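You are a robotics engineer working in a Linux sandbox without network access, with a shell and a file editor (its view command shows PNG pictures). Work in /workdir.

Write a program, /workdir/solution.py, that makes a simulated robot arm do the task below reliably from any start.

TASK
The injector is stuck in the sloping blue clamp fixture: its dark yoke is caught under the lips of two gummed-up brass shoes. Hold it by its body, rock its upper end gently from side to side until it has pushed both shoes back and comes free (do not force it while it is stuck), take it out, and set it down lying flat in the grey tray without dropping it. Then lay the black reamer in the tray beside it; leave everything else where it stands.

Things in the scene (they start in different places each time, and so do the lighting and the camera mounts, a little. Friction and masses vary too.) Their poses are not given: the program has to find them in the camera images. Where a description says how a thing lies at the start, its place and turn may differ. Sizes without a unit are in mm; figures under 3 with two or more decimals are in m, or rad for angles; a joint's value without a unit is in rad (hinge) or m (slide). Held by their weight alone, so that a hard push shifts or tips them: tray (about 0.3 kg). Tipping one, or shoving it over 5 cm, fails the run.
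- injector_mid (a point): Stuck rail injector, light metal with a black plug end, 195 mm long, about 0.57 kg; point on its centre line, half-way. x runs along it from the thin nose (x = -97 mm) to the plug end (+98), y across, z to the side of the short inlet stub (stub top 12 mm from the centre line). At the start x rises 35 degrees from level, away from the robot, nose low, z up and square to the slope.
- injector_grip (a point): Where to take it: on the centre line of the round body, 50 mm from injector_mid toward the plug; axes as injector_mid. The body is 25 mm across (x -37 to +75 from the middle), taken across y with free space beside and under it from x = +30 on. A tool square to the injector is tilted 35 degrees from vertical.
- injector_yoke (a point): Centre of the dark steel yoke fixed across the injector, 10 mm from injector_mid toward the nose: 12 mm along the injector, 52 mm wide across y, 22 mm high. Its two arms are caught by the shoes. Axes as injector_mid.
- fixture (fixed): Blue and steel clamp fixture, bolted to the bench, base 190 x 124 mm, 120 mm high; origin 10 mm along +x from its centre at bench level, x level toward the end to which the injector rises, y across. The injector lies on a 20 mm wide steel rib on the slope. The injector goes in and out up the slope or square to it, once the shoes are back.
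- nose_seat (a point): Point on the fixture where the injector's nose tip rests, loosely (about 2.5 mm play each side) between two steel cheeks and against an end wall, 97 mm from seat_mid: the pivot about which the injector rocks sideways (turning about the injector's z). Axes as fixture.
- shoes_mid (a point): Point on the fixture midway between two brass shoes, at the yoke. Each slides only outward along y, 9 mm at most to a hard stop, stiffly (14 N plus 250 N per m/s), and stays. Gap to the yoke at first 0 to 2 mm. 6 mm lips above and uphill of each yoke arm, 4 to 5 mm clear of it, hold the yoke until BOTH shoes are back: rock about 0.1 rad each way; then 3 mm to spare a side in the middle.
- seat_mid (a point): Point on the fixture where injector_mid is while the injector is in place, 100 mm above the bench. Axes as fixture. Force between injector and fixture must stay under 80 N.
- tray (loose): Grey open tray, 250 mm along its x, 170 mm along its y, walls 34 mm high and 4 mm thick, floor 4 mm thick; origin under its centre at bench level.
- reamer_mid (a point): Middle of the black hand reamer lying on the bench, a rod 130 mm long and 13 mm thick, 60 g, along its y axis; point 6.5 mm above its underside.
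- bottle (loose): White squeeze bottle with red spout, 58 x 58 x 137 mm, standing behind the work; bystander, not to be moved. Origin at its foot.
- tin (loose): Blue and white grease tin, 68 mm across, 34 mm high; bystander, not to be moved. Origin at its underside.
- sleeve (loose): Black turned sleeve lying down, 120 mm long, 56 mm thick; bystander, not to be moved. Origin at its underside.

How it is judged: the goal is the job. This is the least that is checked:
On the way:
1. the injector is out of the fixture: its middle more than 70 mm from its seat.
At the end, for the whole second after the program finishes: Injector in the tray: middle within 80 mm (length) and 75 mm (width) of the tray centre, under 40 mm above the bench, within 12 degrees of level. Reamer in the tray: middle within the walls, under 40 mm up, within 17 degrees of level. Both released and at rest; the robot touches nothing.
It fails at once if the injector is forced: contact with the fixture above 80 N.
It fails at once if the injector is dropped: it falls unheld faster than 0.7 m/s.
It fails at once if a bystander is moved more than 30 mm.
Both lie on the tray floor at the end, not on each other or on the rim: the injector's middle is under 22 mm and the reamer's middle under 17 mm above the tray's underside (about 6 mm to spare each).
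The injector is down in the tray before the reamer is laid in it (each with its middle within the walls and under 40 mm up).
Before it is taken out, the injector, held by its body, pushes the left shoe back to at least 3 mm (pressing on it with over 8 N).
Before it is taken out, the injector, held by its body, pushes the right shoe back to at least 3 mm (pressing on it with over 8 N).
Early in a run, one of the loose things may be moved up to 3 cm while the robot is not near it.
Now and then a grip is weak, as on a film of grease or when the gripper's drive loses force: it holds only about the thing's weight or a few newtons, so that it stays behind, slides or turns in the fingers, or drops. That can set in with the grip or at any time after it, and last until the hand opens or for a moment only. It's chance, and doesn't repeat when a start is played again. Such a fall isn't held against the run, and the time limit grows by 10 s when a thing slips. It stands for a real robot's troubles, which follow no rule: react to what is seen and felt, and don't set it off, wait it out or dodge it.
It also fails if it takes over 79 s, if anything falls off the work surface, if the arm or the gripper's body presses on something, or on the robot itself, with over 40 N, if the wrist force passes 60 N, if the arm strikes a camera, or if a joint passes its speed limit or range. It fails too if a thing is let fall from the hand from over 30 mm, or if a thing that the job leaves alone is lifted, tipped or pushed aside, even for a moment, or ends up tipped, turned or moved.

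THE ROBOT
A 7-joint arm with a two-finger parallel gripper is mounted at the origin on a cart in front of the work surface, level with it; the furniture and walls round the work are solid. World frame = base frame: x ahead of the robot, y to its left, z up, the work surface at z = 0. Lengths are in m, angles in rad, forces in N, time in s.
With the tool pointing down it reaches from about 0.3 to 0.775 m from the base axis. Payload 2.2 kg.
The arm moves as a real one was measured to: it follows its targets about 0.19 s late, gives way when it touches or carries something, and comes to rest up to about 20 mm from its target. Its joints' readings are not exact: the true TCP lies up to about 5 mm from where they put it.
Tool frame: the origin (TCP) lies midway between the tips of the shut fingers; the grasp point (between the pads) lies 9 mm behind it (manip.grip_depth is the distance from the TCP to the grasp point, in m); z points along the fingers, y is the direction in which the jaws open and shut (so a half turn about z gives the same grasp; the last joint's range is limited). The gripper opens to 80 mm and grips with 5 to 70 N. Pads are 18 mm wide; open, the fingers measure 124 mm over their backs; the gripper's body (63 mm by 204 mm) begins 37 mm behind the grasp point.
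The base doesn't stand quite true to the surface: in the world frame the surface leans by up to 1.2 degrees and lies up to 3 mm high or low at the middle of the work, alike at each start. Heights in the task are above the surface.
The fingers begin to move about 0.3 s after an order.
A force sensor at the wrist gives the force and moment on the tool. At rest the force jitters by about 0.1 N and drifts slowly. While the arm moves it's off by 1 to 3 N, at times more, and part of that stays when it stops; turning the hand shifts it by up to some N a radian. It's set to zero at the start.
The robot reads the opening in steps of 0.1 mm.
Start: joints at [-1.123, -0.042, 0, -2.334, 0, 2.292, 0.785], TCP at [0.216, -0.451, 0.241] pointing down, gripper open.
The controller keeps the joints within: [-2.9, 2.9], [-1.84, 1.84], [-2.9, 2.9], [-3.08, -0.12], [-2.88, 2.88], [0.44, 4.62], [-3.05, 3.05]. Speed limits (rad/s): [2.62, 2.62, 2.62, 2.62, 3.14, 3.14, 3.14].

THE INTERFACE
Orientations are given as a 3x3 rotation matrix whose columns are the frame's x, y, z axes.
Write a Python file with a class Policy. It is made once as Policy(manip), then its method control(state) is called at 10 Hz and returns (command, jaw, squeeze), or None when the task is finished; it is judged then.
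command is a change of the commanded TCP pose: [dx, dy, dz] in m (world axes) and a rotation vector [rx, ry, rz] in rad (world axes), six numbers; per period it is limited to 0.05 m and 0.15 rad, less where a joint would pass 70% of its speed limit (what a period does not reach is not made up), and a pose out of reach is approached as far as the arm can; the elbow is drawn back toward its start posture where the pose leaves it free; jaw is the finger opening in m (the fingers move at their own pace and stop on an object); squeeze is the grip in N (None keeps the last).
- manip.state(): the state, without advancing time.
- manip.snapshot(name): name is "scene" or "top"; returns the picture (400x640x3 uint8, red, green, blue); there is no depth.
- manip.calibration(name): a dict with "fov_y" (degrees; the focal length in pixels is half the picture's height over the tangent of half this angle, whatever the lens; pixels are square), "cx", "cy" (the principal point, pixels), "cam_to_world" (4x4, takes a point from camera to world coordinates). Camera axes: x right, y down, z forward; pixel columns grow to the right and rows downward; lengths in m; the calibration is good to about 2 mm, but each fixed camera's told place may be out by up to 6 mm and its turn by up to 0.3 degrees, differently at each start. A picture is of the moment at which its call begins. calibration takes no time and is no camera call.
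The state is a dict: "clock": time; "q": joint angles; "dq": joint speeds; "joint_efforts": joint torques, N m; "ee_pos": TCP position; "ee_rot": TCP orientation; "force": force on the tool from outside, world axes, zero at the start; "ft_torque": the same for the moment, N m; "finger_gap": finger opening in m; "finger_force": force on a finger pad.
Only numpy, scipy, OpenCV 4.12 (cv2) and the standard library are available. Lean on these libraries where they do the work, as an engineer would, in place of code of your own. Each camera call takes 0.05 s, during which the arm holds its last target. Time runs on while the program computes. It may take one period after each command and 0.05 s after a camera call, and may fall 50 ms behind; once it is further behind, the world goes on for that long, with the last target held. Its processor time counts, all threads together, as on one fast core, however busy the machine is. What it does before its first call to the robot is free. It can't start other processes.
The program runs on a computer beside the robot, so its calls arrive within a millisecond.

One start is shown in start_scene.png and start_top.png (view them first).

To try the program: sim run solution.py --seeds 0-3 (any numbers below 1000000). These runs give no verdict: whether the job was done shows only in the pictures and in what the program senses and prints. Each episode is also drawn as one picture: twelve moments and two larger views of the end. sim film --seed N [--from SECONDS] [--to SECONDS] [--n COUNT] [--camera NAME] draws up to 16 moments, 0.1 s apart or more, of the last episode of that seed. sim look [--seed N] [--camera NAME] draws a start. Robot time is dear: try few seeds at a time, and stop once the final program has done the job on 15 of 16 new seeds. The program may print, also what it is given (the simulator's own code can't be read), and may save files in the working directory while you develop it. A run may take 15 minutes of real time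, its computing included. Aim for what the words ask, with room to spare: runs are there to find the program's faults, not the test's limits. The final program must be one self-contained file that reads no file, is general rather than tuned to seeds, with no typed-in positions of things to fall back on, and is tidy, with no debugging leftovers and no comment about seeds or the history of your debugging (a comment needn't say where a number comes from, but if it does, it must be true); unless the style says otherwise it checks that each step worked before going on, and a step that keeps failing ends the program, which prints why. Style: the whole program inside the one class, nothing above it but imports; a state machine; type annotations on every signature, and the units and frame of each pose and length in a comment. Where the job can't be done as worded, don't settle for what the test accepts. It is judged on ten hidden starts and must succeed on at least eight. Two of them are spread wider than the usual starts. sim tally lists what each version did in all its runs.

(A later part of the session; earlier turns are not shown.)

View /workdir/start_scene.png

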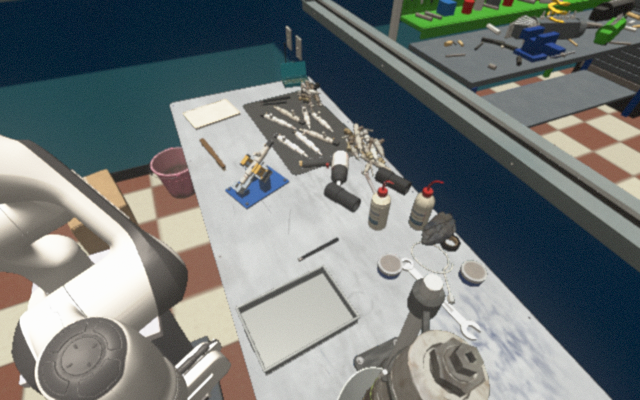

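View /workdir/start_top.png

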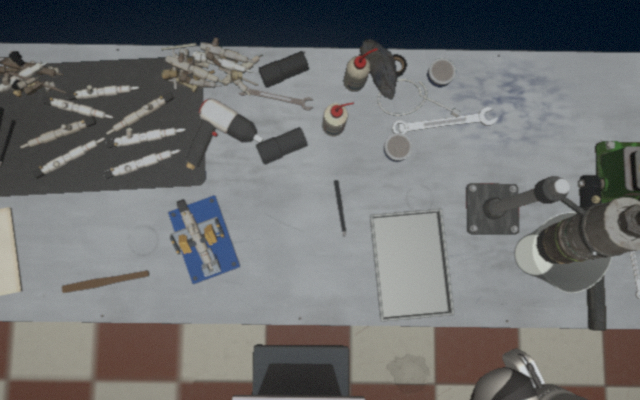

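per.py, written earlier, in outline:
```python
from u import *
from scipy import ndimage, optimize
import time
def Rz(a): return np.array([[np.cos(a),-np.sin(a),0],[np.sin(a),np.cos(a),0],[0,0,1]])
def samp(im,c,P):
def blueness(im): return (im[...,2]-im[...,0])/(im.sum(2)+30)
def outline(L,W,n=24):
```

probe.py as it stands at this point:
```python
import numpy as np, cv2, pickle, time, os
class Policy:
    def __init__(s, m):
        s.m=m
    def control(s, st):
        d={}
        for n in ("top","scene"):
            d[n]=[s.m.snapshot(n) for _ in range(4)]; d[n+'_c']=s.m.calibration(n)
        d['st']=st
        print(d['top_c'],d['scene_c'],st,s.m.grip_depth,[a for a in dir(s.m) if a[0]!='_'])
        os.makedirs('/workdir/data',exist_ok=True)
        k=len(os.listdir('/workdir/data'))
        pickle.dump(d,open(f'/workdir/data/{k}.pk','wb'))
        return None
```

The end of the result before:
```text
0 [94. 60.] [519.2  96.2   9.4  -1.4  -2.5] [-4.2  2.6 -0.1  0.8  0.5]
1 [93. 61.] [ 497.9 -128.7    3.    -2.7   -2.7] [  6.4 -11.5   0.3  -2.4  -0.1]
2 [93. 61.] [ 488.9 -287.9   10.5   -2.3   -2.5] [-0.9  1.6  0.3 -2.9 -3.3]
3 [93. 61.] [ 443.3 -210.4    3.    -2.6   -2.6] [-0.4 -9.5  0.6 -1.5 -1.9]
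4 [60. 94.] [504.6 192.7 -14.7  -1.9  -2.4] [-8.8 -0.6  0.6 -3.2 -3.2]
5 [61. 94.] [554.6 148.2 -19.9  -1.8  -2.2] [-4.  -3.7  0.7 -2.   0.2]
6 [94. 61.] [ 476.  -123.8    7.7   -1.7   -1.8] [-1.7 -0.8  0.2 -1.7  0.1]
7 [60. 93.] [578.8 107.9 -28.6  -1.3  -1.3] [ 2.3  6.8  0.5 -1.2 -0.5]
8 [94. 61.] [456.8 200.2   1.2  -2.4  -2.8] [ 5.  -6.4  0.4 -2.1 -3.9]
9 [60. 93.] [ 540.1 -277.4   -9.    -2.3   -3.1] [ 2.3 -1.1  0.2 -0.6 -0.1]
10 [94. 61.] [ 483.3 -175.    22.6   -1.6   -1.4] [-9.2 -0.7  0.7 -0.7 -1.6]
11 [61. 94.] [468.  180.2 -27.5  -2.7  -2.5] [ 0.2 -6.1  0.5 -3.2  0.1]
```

```bash
cd /workdir; cat > e1.py <<'E'
import numpy as np, pickle
from scipy.spatial.transform import Rotation as Ro
class Policy:
    def __init__(s,m): s.m=m; s.g=s.run(); s.log=[]; s.p=None
    def control(s,st):
        s.st=st
        if s.p is None: s.p=st['ee_pos'].copy(); s.R=st['ee_rot'].copy()
        try: c=next(s.g)
        except StopIteration:
            pickle.dump(s.log,open('/workdir/e1.pk','wb')); return None
        s.p=s.p+c[:3]; s.R=Ro.from_rotvec(c[3:]).as_matrix()@s.R
        s.log.append(dict(st,cp=s.p,cR=s.R)); return c,s.jaw,20
    def mv(s,p,R,n,w=0):
        d=np.r_[p-s.p,Ro.from_matrix(R@s.R.T).as_rotvec()]
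        u=np.linspace(0,1,n+1);u=u*u*(3-2*u)
        for a in np.diff(u): yield d*a
        for _ in range(w): yield np.zeros(6)
    def run(s):
        s.jaw=0.0;D=np.diag([1.,-1,-1])
        yield from s.mv(np.array([.42,-.04,.2]),D,25,15)
        for d in ([.01,0,0],[-.01,0,0],[0,.01,0],[0,-.01,0],[0,0,.01],[0,0,-.01]):
            yield from s.mv(s.p+d,D,1,9)
        for xy in ([.42,-.04],[.36,.0],[.68,-.02],[.45,.42]):
            yield from s.mv(np.r_[xy,.2],D,15)
            yield from s.mv(np.r_[xy,.035],D,12,6)
            f0=s.st['force'].copy()
            while s.st['force'][2]-f0[2]<15 and s.p[2]>-.05: yield np.array([0,0,-.0015,0,0,0])
            for _ in range(5): yield np.zeros(6)
            yield from s.mv(np.r_[xy,.2],D,12)
E
sim run e1.py --seeds 2-2; python3 - <<'E'
import pickle,numpy as np
from scipy.spatial.transform import Rotation as Ro
np.set_printoptions(precision=1,suppress=True,linewidth=200)
L=pickle.load(open('e1.pk','rb'))
for i,l in enumerate(L):
  if (i<100 and (i>38 or i%3==0)) or (l['cp'][2]<.036 and i%2==0):
    print(f"{l['clock']:.1f}",l['cp']*1e3,(l['ee_pos']-l['cp'])*1e3,Ro.from_matrix(l['ee_rot']@l['cR'].T).as_rotvec()*1e3,l['force'],l['ft_torque']*100,round(l['ee_pos'][2]*1e3,1))
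E
```

```text
seed 2: ran (43.4 s)
  peaks (forces smoothed over 0.04 s; joint_speed as a share of its limit): {'wrist_N': 20.03, 'joint_speed': 0.44}
seed 2 drawn, picture: /workdir/pics/film_13_2.png
1 run
0.0 [ 217.3 -448.5  238.3] [-1.  -1.9  0.2] [ 0.   0.  -5.2] [0. 0. 0.] [ 0.1  0.6 -0.3] 238.5
0.3 [ 230.4 -422.3  235.8] [-12.8 -27.3   2.4] [  0.7   0.7 -74.1] [-0.6 -0.6  0. ] [-4.  4. -0.] 238.2
0.6 [ 255.3 -371.9  231.1] [-20.6 -54.7  -0.6] [  16.6   12.9 -142.9] [-1.  -0.3 -0.3] [-7.3  0.2  0.2] 230.6
0.9 [ 288.1 -306.   224.9] [-24.8 -69.6   1. ] [  15.2   23.7 -179.9] [ 0.9 -1.6  0.5] [-5.6 -1.7  0.2] 225.9
1.2 [ 324.3 -232.9  218.1] [-26.4 -73.1   3. ] [  12.8   24.9 -197.5] [-1.3 -0.6 -0.3] [-2.5 -2.5 -1.2] 221.1
1.5 [ 359.8 -161.3  211.4] [-26.2 -68.5   4. ] [   8.4   24.2 -194.6] [ 1.1 -0.8 -1.3] [ 0.4 -3.5 -0.2] 215.4
1.8 [390.4 -99.6 205.6] [-23.9 -57.4   4.5] [   1.2   21.2 -170. ] [ 0.   0.6 -0.7] [ 4.3 -5.   1.1] 210.1
2.1 [411.9 -56.3 201.5] [-21.8 -39.7   6.2] [ -10.9   11.8 -123.7] [ 0.9  0.6 -0.6] [ 8.  -1.7 -0.4] 207.7
2.4 [420. -40. 200.] [-14.3 -14.5   2.6] [ -8.    7.3 -58.2] [-1.   1.   0.1] [ 8.6 -1.2  0.6] 202.6
2.7 [420. -40. 200.] [-5.6  1.6  0.1] [  1.1   8.3 -18.7] [-0.2  0.2  0.1] [ 5.2 -1.7  1. ] 200.1
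3.0 [420. -40. 200.] [-5.2  0.5 -0.1] [  3.7   8.8 -16.2] [0.1 0.  0.1] [ 0.8  0.5 -0.5] 199.9
3.3 [420. -40. 200.] [-5.1  0.4  0.2] [  4.7   8.3 -11.1] [ 0.1  0.  -0.1] [1.3 0.  0.4] 200.2
3.6 [420. -40. 200.] [-5.2  0.2  0.2] [ 5.6  8.4 -6.7] [-0.   0.1  0.2] [1.  1.3 0.6] 200.2
3.9 [420. -40. 200.] [-5.2  0.   0.2] [ 6.5  8.5 -2.8] [-0.   0.1  0.1] [1.3 0.9 0.4] 200.2
4.0 [430. -40. 200.] [-15.2  -0.    0.2] [ 6.7  8.5 -1.6] [0.1 0.3 0.1] [ 1.5 -0.1 -1.4] 200.2
4.1 [430. -40. 200.] [-15.1  -0.1   0.2] [ 6.9  8.3 -0.3] [-0.3 -0.1 -0.1] [1.5 6.2 1.3] 200.2
4.2 [430. -40. 200.] [-12.8  -0.2   1. ] [5.8 6.1 3.3] [-0.6  0.3  0.2] [1.9 4.9 0.9] 201.0
4.3 [430. -40. 200.] [-8.9 -0.2  1.6] [6.3 4.  6.4] [0.5 0.2 0. ] [ 1.6 -0.5  0.1] 201.6
4.4 [430. -40. 200.] [-6.4 -0.3  1.1] [7.6 4.7 7.9] [-0.1  0.2 -0.2] [-0.6 -1.4 -0.4] 201.1
4.5 [430. -40. 200.] [-5.5 -0.5  0.2] [8.7 6.4 8.7] [-0.2  0.7  0.3] [1.1 0.  0.3] 200.2
4.6 [430. -40. 200.] [-5.3 -0.6 -0.3] [9.3 7.7 9.4] [0.1 0.2 0.1] [0.6 0.5 0. ] 199.7
4.7 [430. -40. 200.] [-5.2 -0.6 -0.5] [ 9.6  8.  10.2] [-0.2  0.1  0.2] [-0.4  2.1 -0.4] 199.5
4.8 [430. -40. 200.] [-5.2 -0.6 -0.4] [ 9.7  7.8 11.1] [0.  0.3 0.1] [-0.1  1.5 -0.3] 199.6
4.9 [430. -40. 200.] [-5.2 -0.6 -0.3] [ 9.8  7.7 12. ] [-0.1  0.2 -0. ] [1.  0.8 0.3] 199.7
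5.0 [420. -40. 200.] [ 4.8 -0.6 -0.3] [10.   7.6 12.7] [-0.   0.3 -0.2] [ 1.8  0.9 -0.4] 199.7
5.1 [420. -40. 200.] [ 4.8 -0.6 -0.2] [10.1  7.5 13.1] [ 0.2  0.1 -0.1] [-1.   1.6  0.2] 199.8
5.2 [420. -40. 200.] [ 4.7 -0.7 -0.3] [11.   7.6 12.5] [ 0.2  0.4 -0.3] [-0.8 -2.4 -0.1] 199.7
5.3 [420. -40. 200.] [ 4.  -1.  -0.9] [12.   8.9 11.6] [-0.1  0.3 -0.4] [-0.6  1.7 -1.2] 199.1
5.4 [420. -40. 200.] [ 3.5 -1.1 -1.2] [12.5  9.8 11.5] [-0.2  0.3 -0.1] [-0.7  0.9 -0.5] 198.8
5.5 [420. -40. 200.] [ 3.4 -1.1 -1.3] [12.7 10.  12. ] [-0.3  0.1 -0.1] [ 1.2  0.5 -0.4] 198.7
5.6 [420. -40. 200.] [ 3.4 -1.1 -1.3] [12.7 10.  12.6] [-0.1  0.3  0. ] [-0.6  1.  -1.4] 198.7
5.7 [420. -40. 200.] [ 3.4 -1.1 -1.3] [12.7  9.9 13.1] [-0.   0.1  0.2] [-0.3  0.5 -1.1] 198.7
5.8 [420. -40. 200.] [ 3.4 -1.1 -1.2] [12.7  9.9 13.3] [-0.   0.1  0.1] [ 0.  -0.4  0.1] 198.8
5.9 [420. -40. 200.] [ 3.4 -1.1 -1.2] [12.6  9.8 13.4] [-0.1  0.3  0.1] [-1.   0.8  0.2] 198.8
6.0 [420. -30. 200.] [  3.4 -11.2  -1.2] [12.5  9.8 13.4] [-0.   0.2 -0. ] [ 0.   0.1 -0.4] 198.8
6.1 [420. -30. 200.] [  3.4 -11.1  -1.2] [12.5  9.8 13.3] [-0.1 -0.1  0.1] [-3.6  0.2  1.1] 198.8
6.2 [420. -30. 200.] [ 3.5 -8.5 -1.3] [12.5 10.2 12. ] [ 0.4  0.1 -0.3] [-4.4  0.8 -1.1] 198.7
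6.3 [420. -30. 200.] [ 3.6 -3.8 -1.5] [12.4 10.9 12.5] [ 0.6  0.2 -0.3] [ 2.6 -0.3 -0.4] 198.5
6.4 [420. -30. 200.] [ 3.7 -0.8 -1.6] [12.4 11.3 13.6] [-0.4  0.2 -0.3] [ 4.  -1.2  0.1] 198.4
6.5 [420. -30. 200.] [ 3.7 -0.  -1.7] [12.2 11.4 14. ] [-0.2  0.1 -0.3] [ 2.3  1.3 -0.3] 198.3
6.6 [420. -30. 200.] [ 3.7 -0.4 -1.7] [12.1 11.4 13.6] [-0.4 -0.3 -0.3] [ 0.1  1.1 -1.6] 198.3
6.7 [420. -30. 200.] [ 3.7 -1.  -1.7] [12.  11.4 13. ] [ 0.1  0.1 -0.2] [-0.6  1.  -0.3] 198.3
6.8 [420. -30. 200.] [ 3.6 -1.3 -1.6] [12.  11.3 12.9] [ 0.2  0.1 -0.2] [0.1 0.6 0.4] 198.4
6.9 [420. -30. 200.] [ 3.6 -1.3 -1.6] [12.  11.3 13.1] [-0.   0.1 -0.1] [ 0.7  0.5 -0.3] 198.4
7.0 [420. -40. 200.] [ 3.6  8.8 -1.6] [11.9 11.3 13.3] [ 0.1  0.3 -0.2] [ 0.9 -0.4 -0.8] 198.4
7.1 [420. -40. 200.] [ 3.6  8.7 -1.6] [11.8 11.3 13.4] [-0.1  0.6 -0. ] [ 4.9  1.3 -0.2] 198.4
7.2 [420. -40. 200.] [ 3.4  6.  -1.6] [10.2 11.4 10.6] [0.3 0.2 0.1] [ 2.5  0.7 -1.2] 198.4
7.3 [420. -40. 200.] [ 3.1  1.6 -1.5] [ 9.4 11.4  3.4] [ 0.3 -0.2  0.4] [-2.8  0.1 -1. ] 198.5
7.4 [420. -40. 200.] [ 2.8 -0.7 -1.5] [ 9.3 11.3 -0.8] [-0.2 -0.1 -0.1] [-2.3  1.5  0.1] 198.5
7.5 [420. -40. 200.] [ 2.8 -1.1 -1.5] [ 9.2 11.3 -1.4] [-0.   0.1  0. ] [-0.7  0.3 -0.4] 198.5
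7.6 [420. -40. 200.] [ 2.8 -0.9 -1.5] [ 9.1 11.3 -0.8] [-0.   0.3  0.1] [0.3 1.  0.4] 198.5
7.7 [420. -40. 200.] [ 2.8 -0.7 -1.5] [ 9.  11.3 -0. ] [ 0.   0.5 -0.2] [0.9 0.  0.3] 198.5
7.8 [420. -40. 200.] [ 2.9 -0.6 -1.5] [ 9.  11.3  0.5] [-0.1  0.2 -0. ] [1.6 2.  0.2] 198.5
7.9 [420. -40. 200.] [ 2.9 -0.6 -1.5] [ 9.  11.3  0.7] [-0.4  0.2 -0.3] [ 1.2 -0.2  0.7] 198.5
8.0 [420. -40. 210.] [  2.9  -0.7 -11.5] [ 9.  11.3  0.9] [ 0.1  0.1 -0.1] [ 0.3  3.  -0.2] 198.5
8.1 [420. -40. 210.] [  2.8  -0.7 -11.5] [ 9.  11.3  1. ] [0.1 0.1 0.1] [ 1.2  0.4 -0.4] 198.5
8.2 [420. -40. 210.] [  3.1  -0.8 -10.6] [8.8 9.2 1.1] [ 0.2  0.  -0.1] [ 2.5 -0.8 -0.3] 199.4
8.3 [420. -40. 210.] [ 3.9 -0.8 -8.1] [8.2 3.4 1.3] [-0.2  0.5  0.1] [1.3 1.6 0. ] 201.9
8.4 [420. -40. 210.] [ 4.6 -0.9 -5.9] [ 7.5 -1.8  1.5] [0.3 0.2 0. ] [-0.2  2.  -0.7] 204.1
8.5 [420. -40. 210.] [ 4.9 -0.9 -4.7] [ 7.2 -4.4  1.8] [ 0.2 -0.  -0.2] [0.3 3.  0.5] 205.3
8.6 [420. -40. 210.] [ 5.  -0.9 -4.5] [ 7.1 -4.9  2. ] [ 0.1  0.  -0.2] [1.5 2.1 0.8] 205.5
8.7 [420. -40. 210.] [ 5.  -0.9 -4.5] [ 7.1 -4.9  2.2] [ 0.1 -0.  -0. ] [ 0.9  1.8 -0.5] 205.5
8.8 [420. -40. 210.] [ 5.  -1.  -4.5] [ 7.1 -4.9  2.3] [-0.1  0.1 -0.3] [0.7 2.8 0.2] 205.5
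8.9 [420. -40. 210.] [ 5.  -1.  -4.5] [ 7.1 -4.9  2.5] [ 0.1  0.2 -0.3] [ 1.   2.3 -0. ] 205.5
9.0 [420. -40. 200.] [ 5.  -1.   5.5] [ 7.1 -4.9  2.6] [ 0.1  0.1 -0.3] [1.3 2.  0. ] 205.5
9.1 [420. -40. 200.] [ 5.  -1.   5.5] [ 7.2 -4.9  2.8] [ 0.1  0.1 -0.2] [0.2 2.9 2.6] 205.5
9.2 [420. -40. 200.] [ 4.2 -0.9  4.7] [ 7.3 -3.1  2.9] [ 0.5  0.4 -0.5] [1.1 0.2 0.4] 204.7
9.3 [420. -40. 200.] [ 2.3 -0.8  2.9] [7.7 1.4 3.1] [ 0.2 -0.  -0.3] [1.  4.1 0.1] 202.9
9.4 [420. -40. 200.] [ 1.4 -0.8  1.8] [7.9 4.1 3.3] [-0.   0.3  0.1] [-0.   3.   0.7] 201.8
9.5 [420. -40. 200.] [ 1.2 -0.7  1.6] [8.  4.7 3.4] [ 0.2  0.2 -0.1] [ 1.5  1.6 -0. ] 201.6
9.6 [420. -40. 200.] [ 1.2 -0.7  1.6] [8.  4.7 3.5] [ 0.1 -0.  -0. ] [0.6 1.6 0.8] 201.6
9.7 [420. -40. 200.] [ 1.2 -0.8  1.6] [8.1 4.7 3.6] [-0.   0.1  0.1] [0.2 0.9 1. ] 201.6
9.8 [420. -40. 200.] [ 1.2 -0.8  1.6] [8.1 4.7 3.7] [0.2 0.  0.1] [0.9 1.7 0.2] 201.6
9.9 [420. -40. 200.] [ 1.2 -0.8  1.6] [8.1 4.7 3.9] [-0.1  0.2  0.1] [ 0.8  1.1 -0.6] 201.6
12.6 [420. -40.  35.] [-6.1 -0.5 27.9] [7.8 0.7 5.7] [-0.8 -0.5 -0.9] [ 1.1  4.4 -1.4] 62.9
12.8 [420. -40.  35.] [-7.  -0.4  4.7] [8.8 7.8 5.7] [ 0.2  0.9 -0.4] [ 1.8  2.  -1.5] 39.7
13.0 [420. -40.  35.] [-4.8 -0.6 -1. ] [ 9.3 10.8  5.5] [ 0.2 -0.  -0.4] [ 1.4 -1.4 -0.2] 34.0
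13.2 [420. -40.  35.] [-3.4 -0.6 -0.4] [9.1 8.2 5.8] [ 0.1  0.2 -0.1] [ 1.3  0.2 -1.1] 34.6
13.4 [420. -40.  32.] [-3.3 -0.6  2.6] [9.  8.1 5.9] [-0.1  0.   0.3] [2.  0.2 0.2] 34.6
13.6 [420. -40.  29.] [-3.3 -0.6  5.6] [8.9 8.2 5.9] [-0.3 -0.1  0.1] [ 1.7  0.1 -0.4] 34.6
13.8 [420. -40.  26.] [-3.5 -0.6  7.2] [8.8 7.6 5.9] [-0.1 -0.1  0.1] [2.4 1.1 0.1] 33.2
14.0 [420. -40.  23.] [-4.3 -0.5  7.1] [8.7 7.6 5.8] [-0.2 -0.1 -0.1] [0.4 1.8 0. ] 30.1
14.2 [420. -40.  20.] [-4.  -0.6  8.9] [8.5 6.  5.8] [-1.9  0.3  4.7] [ 2.9 42.9 -1.4] 28.9
14.4 [420. -40.  17.] [-4.  -0.6 11.7] [8.4 5.6 5.9] [-2.7  0.4  6.2] [ 3.  59.8 -1.9] 28.7
14.6 [420. -40.  14.] [-3.9 -0.6 14.5] [8.2 4.8 5.9] [-4.2  0.8  9.3] [ 3.9 89.7 -3. ] 28.5
14.8 [420. -40.  11.] [-3.3 -0.5 17.4] [7.8 1.6 6.3] [-4.7  0.9 11.4] [ 5.8 97.8 -4.6] 28.4
15.0 [420. -40.   8.] [-2.7 -0.4 20.2] [ 7.5 -1.5  6.8] [-5.4  1.3 13.9] [  8.8 110.7  -5.5] 28.2
15.2 [420. -40.   8.] [-2.2 -0.3 20.1] [ 7.2 -4.3  7.1] [-6.1  1.6 16.1] [ 10.2 126.4  -5.7] 28.1
15.4 [420. -40.   8.] [-2.  -0.2 20.1] [ 7.1 -5.2  7.2] [-6.2  1.4 16.1] [  9.5 124.8  -5.9] 28.1
15.6 [420.  -40.   11.8] [-2.  -0.2 16.3] [ 7.1 -5.2  7.2] [-6.3  1.3 15.9] [  7.7 123.3  -5.3] 28.1
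19.4 [360.  -0.  35.] [-6.1 -2.6 30.6] [ 1.9 -4.7 11.9] [-0.5  0.6 -0.9] [2.4 5.6 0.7] 65.6
19.6 [360.  -0.  35.] [-6.5 -1.4  6.5] [ 4.1  6.  11.7] [-0.2 -0.4 -0.9] [ 2.9  2.  -1.1] 41.5
19.8 [360.  -0.  35.] [-4.5 -1.8 -0.6] [ 5.  12.1 10.3] [ 0.   0.1 -0.1] [ 2.7  0.1 -0.4] 34.4
20.0 [360.  -0.  35.] [-3.1 -1.9 -0.2] [ 5.  10.  10.3] [ 0.1  0.2 -0.1] [ 1.8  0.7 -0.3] 34.8
20.2 [360.  -0.  32.] [-3.1 -1.9  2.8] [ 4.8 10.  10.5] [-0.   0.3 -0.1] [ 2.1  0.3 -0.4] 34.8
20.4 [360.  -0.  29.] [-3.  -1.9  5.8] [ 4.5  9.4 10.6] [ 0.1  0.3 -0. ] [3.1 1.2 0.1] 34.8
20.6 [360.  -0.  26.] [-3.  -1.9  7.5] [ 4.2  7.8 10.8] [ 0.1  0.4 -0. ] [2.4 1.1 0.4] 33.5
20.8 [360.  -0.  23.] [-3.8 -1.9  7.5] [ 4.2  7.7 10.8] [-0.1  0.3  0.2] [1.5 1.2 0.5] 30.5
21.0 [360.  -0.  20.] [-4.  -1.9  7.4] [ 4.2  7.9 10.8] [0.1 0.3 0.3] [ 2.5  1.1 -0.4] 27.4
21.2 [360.  -0.  17.] [-3.9 -1.9  7.4] [ 4.2  8.  10.9] [-0.4  0.3  0. ] [ 1.8  0.9 -0.2] 24.4
21.4 [360.  -0.  14.] [-3.8 -1.9  7.4] [ 4.2  8.  10.9] [-0.   0.1 -0.3] [ 2.6  1.2 -0.9] 21.4
21.6 [360.  -0.  11.] [-3.8 -1.8  7.4] [ 4.2  8.  11. ] [-0.4  0.1  0.2] [1.7 0.5 0.9] 18.4
21.8 [360.  -0.   8.] [-3.8 -1.8  7.5] [ 4.2  8.  11.1] [-0.1 -0.1 -0.2] [2.3 1.4 1.3] 15.5
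22.0 [360.  -0.   5.] [-3.7 -1.8  7.5] [ 4.2  8.  11.2] [ 0.3 -0.1  0.1] [2.  1.9 0.4] 12.5
22.2 [360.  -0.   2.] [-3.7 -1.8  7.5] [ 4.2  8.1 11.3] [-0.2  0.2  0.3] [ 1.9  2.2 -0.3] 9.5
22.4 [360.  -0.  -1.] [-3.6 -1.7  7.5] [ 4.2  8.1 11.3] [-0.  -0.1  0.4] [1.4 1.  0.2] 6.5
22.6 [360.  -0.  -4.] [-3.6 -1.7  7.6] [ 4.3  8.1 11.4] [-0.  -0.4 -0.1] [1.2 0.  0.7] 3.6
22.8 [360.  -0.  -7.] [-3.5 -1.7  7.6] [ 4.3  8.2 11.5] [-0.3 -0.2  0.1] [2.4 0.5 0.1] 0.6
23.0 [360.  -0. -10.] [-3.5 -1.6  7.6] [ 4.4  8.2 11.5] [-0.5 -0.1  0.2] [ 3.   0.9 -0.2] -2.4
23.2 [360.  -0. -13.] [-3.4 -1.6  8.9] [ 4.4  7.5 11.6] [-4.1  0.3  8.2] [ 2.8 95.6 -2.1] -4.1
23.4 [360.  -0. -16.] [-3.4 -1.6 11.9] [ 4.3  7.4 11.7] [-4.1  0.4  8.8] [ 1.2 90.5 -0.9] -4.1
23.6 [360.  -0. -19.] [-3.4 -1.6 14.8] [ 4.1  7.  11.8] [-6.1  0.2 12.6] [  0.1 128.9  -2.2] -4.2
23.8 [360.   -0.  -20.5] [-3.4 -1.6 16.3] [ 4.1  4.1 11.9] [-6.5  0.2 15.8] [  0.6 145.2  -2.3] -4.2
24.0 [360.   -0.  -20.5] [-3.5 -1.6 16.3] [ 4.   1.2 12. ] [-7.   0.1 16.6] [  1.5 149.8  -3.1] -4.2
24.2 [360.   -0.  -20.5] [-3.5 -1.6 16.3] [ 4.  1. 12.] [-7.1  0.1 16.8] [  1.  151.   -2.1] -4.2
24.4 [360.   -0.   -4.2] [-3.5 -1.6 -0. ] [ 4.  1. 12.] [-7.   0.1 16.6] [ -0.9 149.6  -2.9] -4.2
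28.2 [680. -20.  35.] [-7.2  1.2  8.6] [-9.4 11.1 -7.6] [-0.3 -0.2 -0.6] [ 2.9  1.7 -0.1] 43.6
28.4 [680. -20.  35.] [-7.3  1.2 -2.5] [-9.3 12.7 -7.6] [ 0.2  0.5 -0.6] [ 3.8  2.  -1. ] 32.5
28.6 [680. -20.  35.] [-5.1  1.1 -1.1] [-9.4  8.3 -7.6] [ 0.1  0.2 -0. ] [3.2 0.8 0.5] 33.9
28.8 [680.  -20.   33.5] [-4.4  1.1  1. ] [-9.4  6.9 -7.7] [ 0.1 -0.  -0. ] [3.8 1.8 0.2] 34.5
29.0 [680.  -20.   30.5] [-4.4  1.1  4. ] [-9.4  6.9 -7.7] [ 0.  -0.1 -0.1] [ 3.9  0.6 -0. ] 34.5
29.2 [680.  -20.   27.5] [-4.9  1.1  5.9] [-9.4  8.5 -7.6] [-0.2 -0.2  0.5] [3.6 1.3 0.7] 33.4
29.4 [680.  -20.   24.5] [-5.8  1.1  5.9] [-9.3 10.7 -7.6] [0.1 0.2 0.1] [ 2.7  1.  -0.5] 30.4
29.6 [680.  -20.   21.5] [-6.3  1.1  5.6] [-9.3 11.1 -7.6] [-0.1 -0.2  0.1] [2.5 0.4 0.3] 27.1
29.8 [680.  -20.   18.5] [-6.4  1.1  5.7] [-9.2 11.2 -7.6] [-0.2  0.  -0.1] [ 2.7 -0.7 -1.6] 24.2
30.0 [680.  -20.   15.5] [-6.4  1.1  5.8] [-9.2 11.2 -7.5] [-0.2 -0.2  0.2] [ 4.  -0.2 -0.8] 21.3
30.2 [680.  -20.   12.5] [-6.4  1.1  5.8] [-9.1 11.2 -7.5] [-0.2  0.3 -0. ] [ 3.2 -0.7  0.3] 18.3
30.4 [680.  -20.    9.5] [-6.4  1.1  5.8] [-9.1 11.2 -7.5] [ 0.1  0.  -0.1] [ 3.  -0.5 -0.5] 15.3
30.6 [680.  -20.    6.5] [-6.4  1.1  5.9] [-9.1 11.2 -7.5] [ 0.3  0.4 -0.3] [ 3.5 -0.6 -1.5] 12.4
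30.8 [680.  -20.    3.5] [-6.4  1.1  5.9] [-9.1 11.2 -7.5] [-0.1 -0.   0.1] [ 4.  -0.3  0.2] 9.4
31.0 [680.  -20.    0.5] [-6.4  1.1  5.9] [-9.  11.3 -7.4] [0.  0.1 0.2] [ 2.9 -0.7  0.5] 6.4
31.2 [680.  -20.   -2.5] [-6.4  1.1  6. ] [-9.  11.3 -7.4] [ 0.2 -0.1 -0.1] [ 3.   0.8 -1.1] 3.5
31.4 [680.  -20.   -5.5] [-6.1  1.1  7.2] [-9.  10.8 -7.4] [-2.4  0.4  3.1] [ 6.9 53.7  1.8] 1.7
31.6 [680.  -20.   -8.5] [-6.1  1.1 10.1] [-9.  10.9 -7.4] [-2.6  0.2  4.1] [ 7.9 59.9  2. ] 1.6
31.8 [680.  -20.  -11.5] [-6.2  1.1 13.1] [-9.  11.  -7.4] [-3.1  0.3  5.9] [ 9.9 68.7  1.1] 1.6
32.0 [680.  -20.  -14.5] [-6.2  1.1 16. ] [-9.  11.1 -7.4] [-3.8  0.2  7.7] [ 8.7 79.   2.3] 1.5
32.2 [680.  -20.  -17.5] [-6.2  1.1 19. ] [-9.  11.2 -7.4] [-4.2  0.3  9.3] [10.3 90.4  0.7] 1.5
32.4 [680.  -20.  -20.5] [-6.3  1.1 21.9] [-9.  11.3 -7.4] [-4.7  0.3 10.9] [ 11.7 102.5   2.3] 1.4
32.6 [680.  -20.  -23.5] [-6.3  1.1 24.8] [-9.  11.4 -7.4] [-5.3  0.4 12.9] [ 12.5 117.6   3.7] 1.3
32.8 [680.  -20.  -26.5] [-6.3  1.1 27.8] [-9.  11.4 -7.4] [-6.2  0.4 14.8] [ 12.7 133.6   3. ] 1.3
33.0 [680.  -20.  -26.5] [-6.3  1.1 27.7] [-9.  11.5 -7.4] [-6.6  0.4 16.3] [ 13.  150.2   3.1] 1.2
33.2 [680.  -20.  -26.5] [-6.3  1.1 27.8] [-9.  11.5 -7.4] [-6.7  0.5 16.4] [ 13.  149.2   2.5] 1.3
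33.4 [680. -20. -22.] [-6.3  1.1 23.3] [-9.  11.5 -7.4] [-6.9  0.3 16.4] [ 13.3 149.9   2.2] 1.3
33.6 [680.  -20.    8.9] [-6.2  1.1 -7.6] [-9.  11.3 -7.4] [-8.1  0.6 15.7] [ 14.1 177.8   2.5] 1.3
37.2 [450. 420.  35.] [-3.2 -5.1 23.1] [-0.1 15.8 12.3] [-0.7 -0.6 -1.4] [ 4.6 -0.8 -0.5] 58.1
37.4 [450. 420.  35.] [-5.  -6.8  1.2] [-2.8 17.5 12.5] [-0.4  0.7 -0.9] [2.9 0.6 0.4] 36.2
37.6 [450. 420.  35.] [-3.7 -6.  -1.9] [-4.6 14.7 13.5] [ 0.3 -0.1  0.1] [ 4.8 -1.   0.3] 33.1
37.8 [450. 420.  35.] [-2.2 -5.  -0.8] [-4.8  9.9 14.7] [0.1 0.2 0.3] [ 4.5 -0.2 -0.6] 34.2
38.0 [450. 420.  32.] [-1.9 -5.2  2.1] [-7.3  7.7 15.7] [-0.1  0.1  0.2] [5.8 0.6 0.6] 34.1
38.2 [450. 420.  29.] [-1.8 -5.5  4.9] [-10.    5.7  16.7] [-0.1  0.3 -0.2] [5.5 0.8 0.7] 33.9
38.4 [450. 420.  26.] [-2.  -6.   6.2] [-12.6   5.1  16.8] [0.2 0.1 0.1] [ 6.   1.  -0.6] 32.2
38.6 [450. 420.  23.] [-2.5 -6.3  6. ] [-13.1   5.1  14.9] [0.1 0.8 0.1] [6.4 1.5 0.8] 29.0
38.8 [450. 420.  20.] [-2.9 -6.6  5.8] [-13.4   5.2  12.8] [-0.1  0.7 -0.5] [6.  1.9 0.1] 25.8
39.0 [450. 420.  17.] [-2.8 -6.5  8.4] [-13.4   4.7  10.7] [-1.6 -1.2  4.1] [-25.1  37.    1.6] 25.4
39.2 [450. 420.  14.] [-2.8 -6.5 11.3] [-13.9   4.5   8.7] [-1.8 -1.5  5.8] [-32.8  45.    2.2] 25.3
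39.4 [450. 420.  11.] [-2.8 -6.6 14.3] [-14.3   4.3   7. ] [-2.3 -1.8  7.3] [-39.6  51.2   2. ] 25.3
39.6 [450. 420.   8.] [-2.9 -6.6 17.2] [-14.6   4.1   5.4] [-2.7 -2.4  9. ] [-48.6  61.8   2.8] 25.2
39.8 [450. 420.   5.] [-2.9 -6.6 20.2] [-15.    3.9   3.8] [-3.  -3.  10.4] [-60.7  73.9   3. ] 25.2
40.0 [450. 420.   2.] [-2.9 -6.6 23.1] [-15.2   3.7   2.5] [-3.5 -3.5 12.1] [-72.   87.5   3.5] 25.1
40.2 [450. 420.  -1.] [-2.9 -6.6 26.1] [-15.5   3.6   1.2] [-4.2 -4.2 14.2] [-86.1 101.3   5. ] 25.1
40.4 [450.  420.   -2.5] [-2.9 -6.7 27.5] [-15.7   3.5  -0. ] [-4.2 -4.6 16. ] [-97.1 114.1   6. ] 25.0
40.6 [450.  420.   -2.5] [-2.9 -6.7 27.5] [-15.9   3.4  -1.1] [-4.9 -4.9 17.1] [-106.9  121.5    5.5] 25.0
40.8 [450.  420.   -2.5] [-2.9 -6.7 27.5] [-15.9   3.4  -2.2] [-5.  -4.9 17.9] [-110.4  124.9    5.1] 25.0
41.0 [450.  420.   12.5] [-2.9 -6.7 12.4] [-16.    3.4  -3.2] [-5.1 -5.3 18.7] [-113.6  128.     6.8] 24.9
```

View /workdir/pics/film_13_2.png

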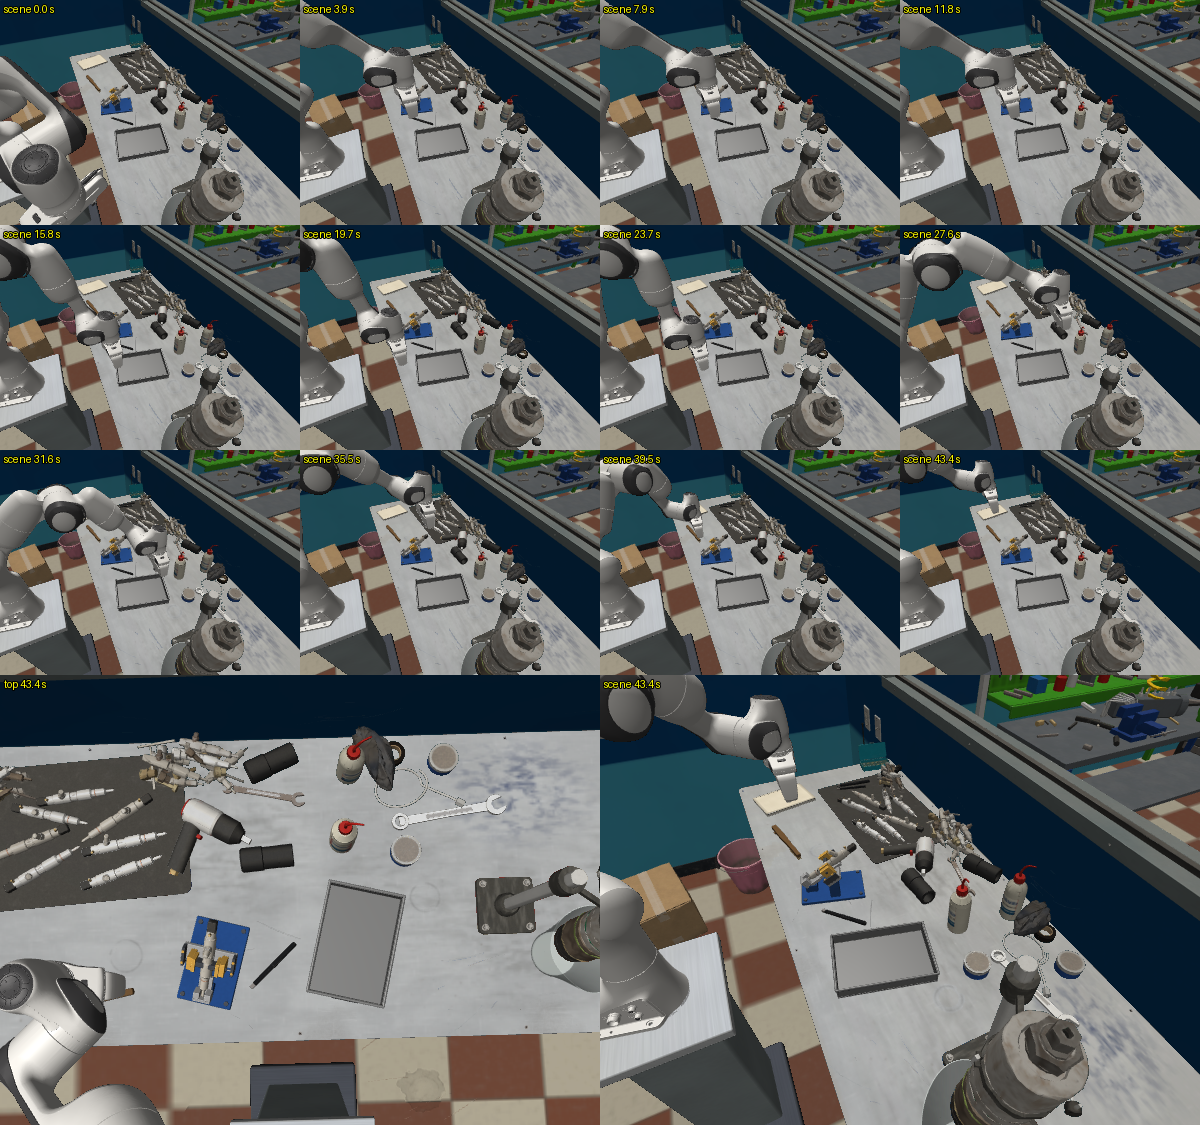

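```bash
cd /workdir; sed -i "s/k=len(os.listdir('\/workdir\/data'))/k='n%d'%int(d['top_c']['cam_to_world'][0,3]*1e7)/; /print(d/d" probe.py; sim run probe.py --seeds 12-35 | tail -1; i=12; for f in data/n*.pk; do mv $f data/$i.pk; i=$((i+1)); done
python3 - <<'E'
from per import *
ims=[load(k)['top'][0][80:340,100:540] for k in range(12,36)]
cv2.imwrite('pics/t.png',np.vstack([np.hstack(ims[i:i+4]) for i in range(0,24,4)])[...,::-1])
T=[]
for k,pt,ds in((2,(.4889,-.2879,10.5),(-.0009,.0016,.3)),(6,(.476,-.1238,7.7),(-.0017,-.0008,.2))):
  d=load(k)
  for n in('top','scene'):
    p=np.array(pt)+(np.array(ds) if n=='scene' else 0);R=Rz(np.radians(p[2]));o=np.r_[p[:2],0]+R@[.01,0,0]
    c=proj(d[n+'_c'],o+[0,0,.05]);im=crop(d[n+'_m']*(1.3 if n=='top' else 1),*c).clip(0,255).astype(np.uint8)
    s=np.radians(35);ax=np.array([np.cos(s),0,np.sin(s)])
    pts=[ax*x+[0,y,.1] for x,y in((-.097,0),(0,0),(.05,0),(.075,0),(.098,0),(-.01,.026),(-.01,-.026))]+[[x,y,.008] for x in(-.105,.085) for y in(-.062,.062)]
    for i,q in enumerate(pts):
        u=(proj(d[n+'_c'],o+R@q)-c+60)*8
        cv2.circle(im,tuple(u.astype(int)),5,(255,0,0),-1)
    for q in [[x,y,.12] for x in(-.045,.02) for y in(-.066,.066)]:
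        u=(proj(d[n+'_c'],o+R@q)-c+60)*8
        cv2.circle(im,tuple(u.astype(int)),5,(0,255,0),-1)
    T.append(im)
cv2.imwrite('pics/z.png',np.vstack([np.hstack(T[:2]),np.hstack(T[2:])])[...,::-1])
E
```

View /workdir/pics/z.png

View /workdir/pics/t.png

```text
24 run
```

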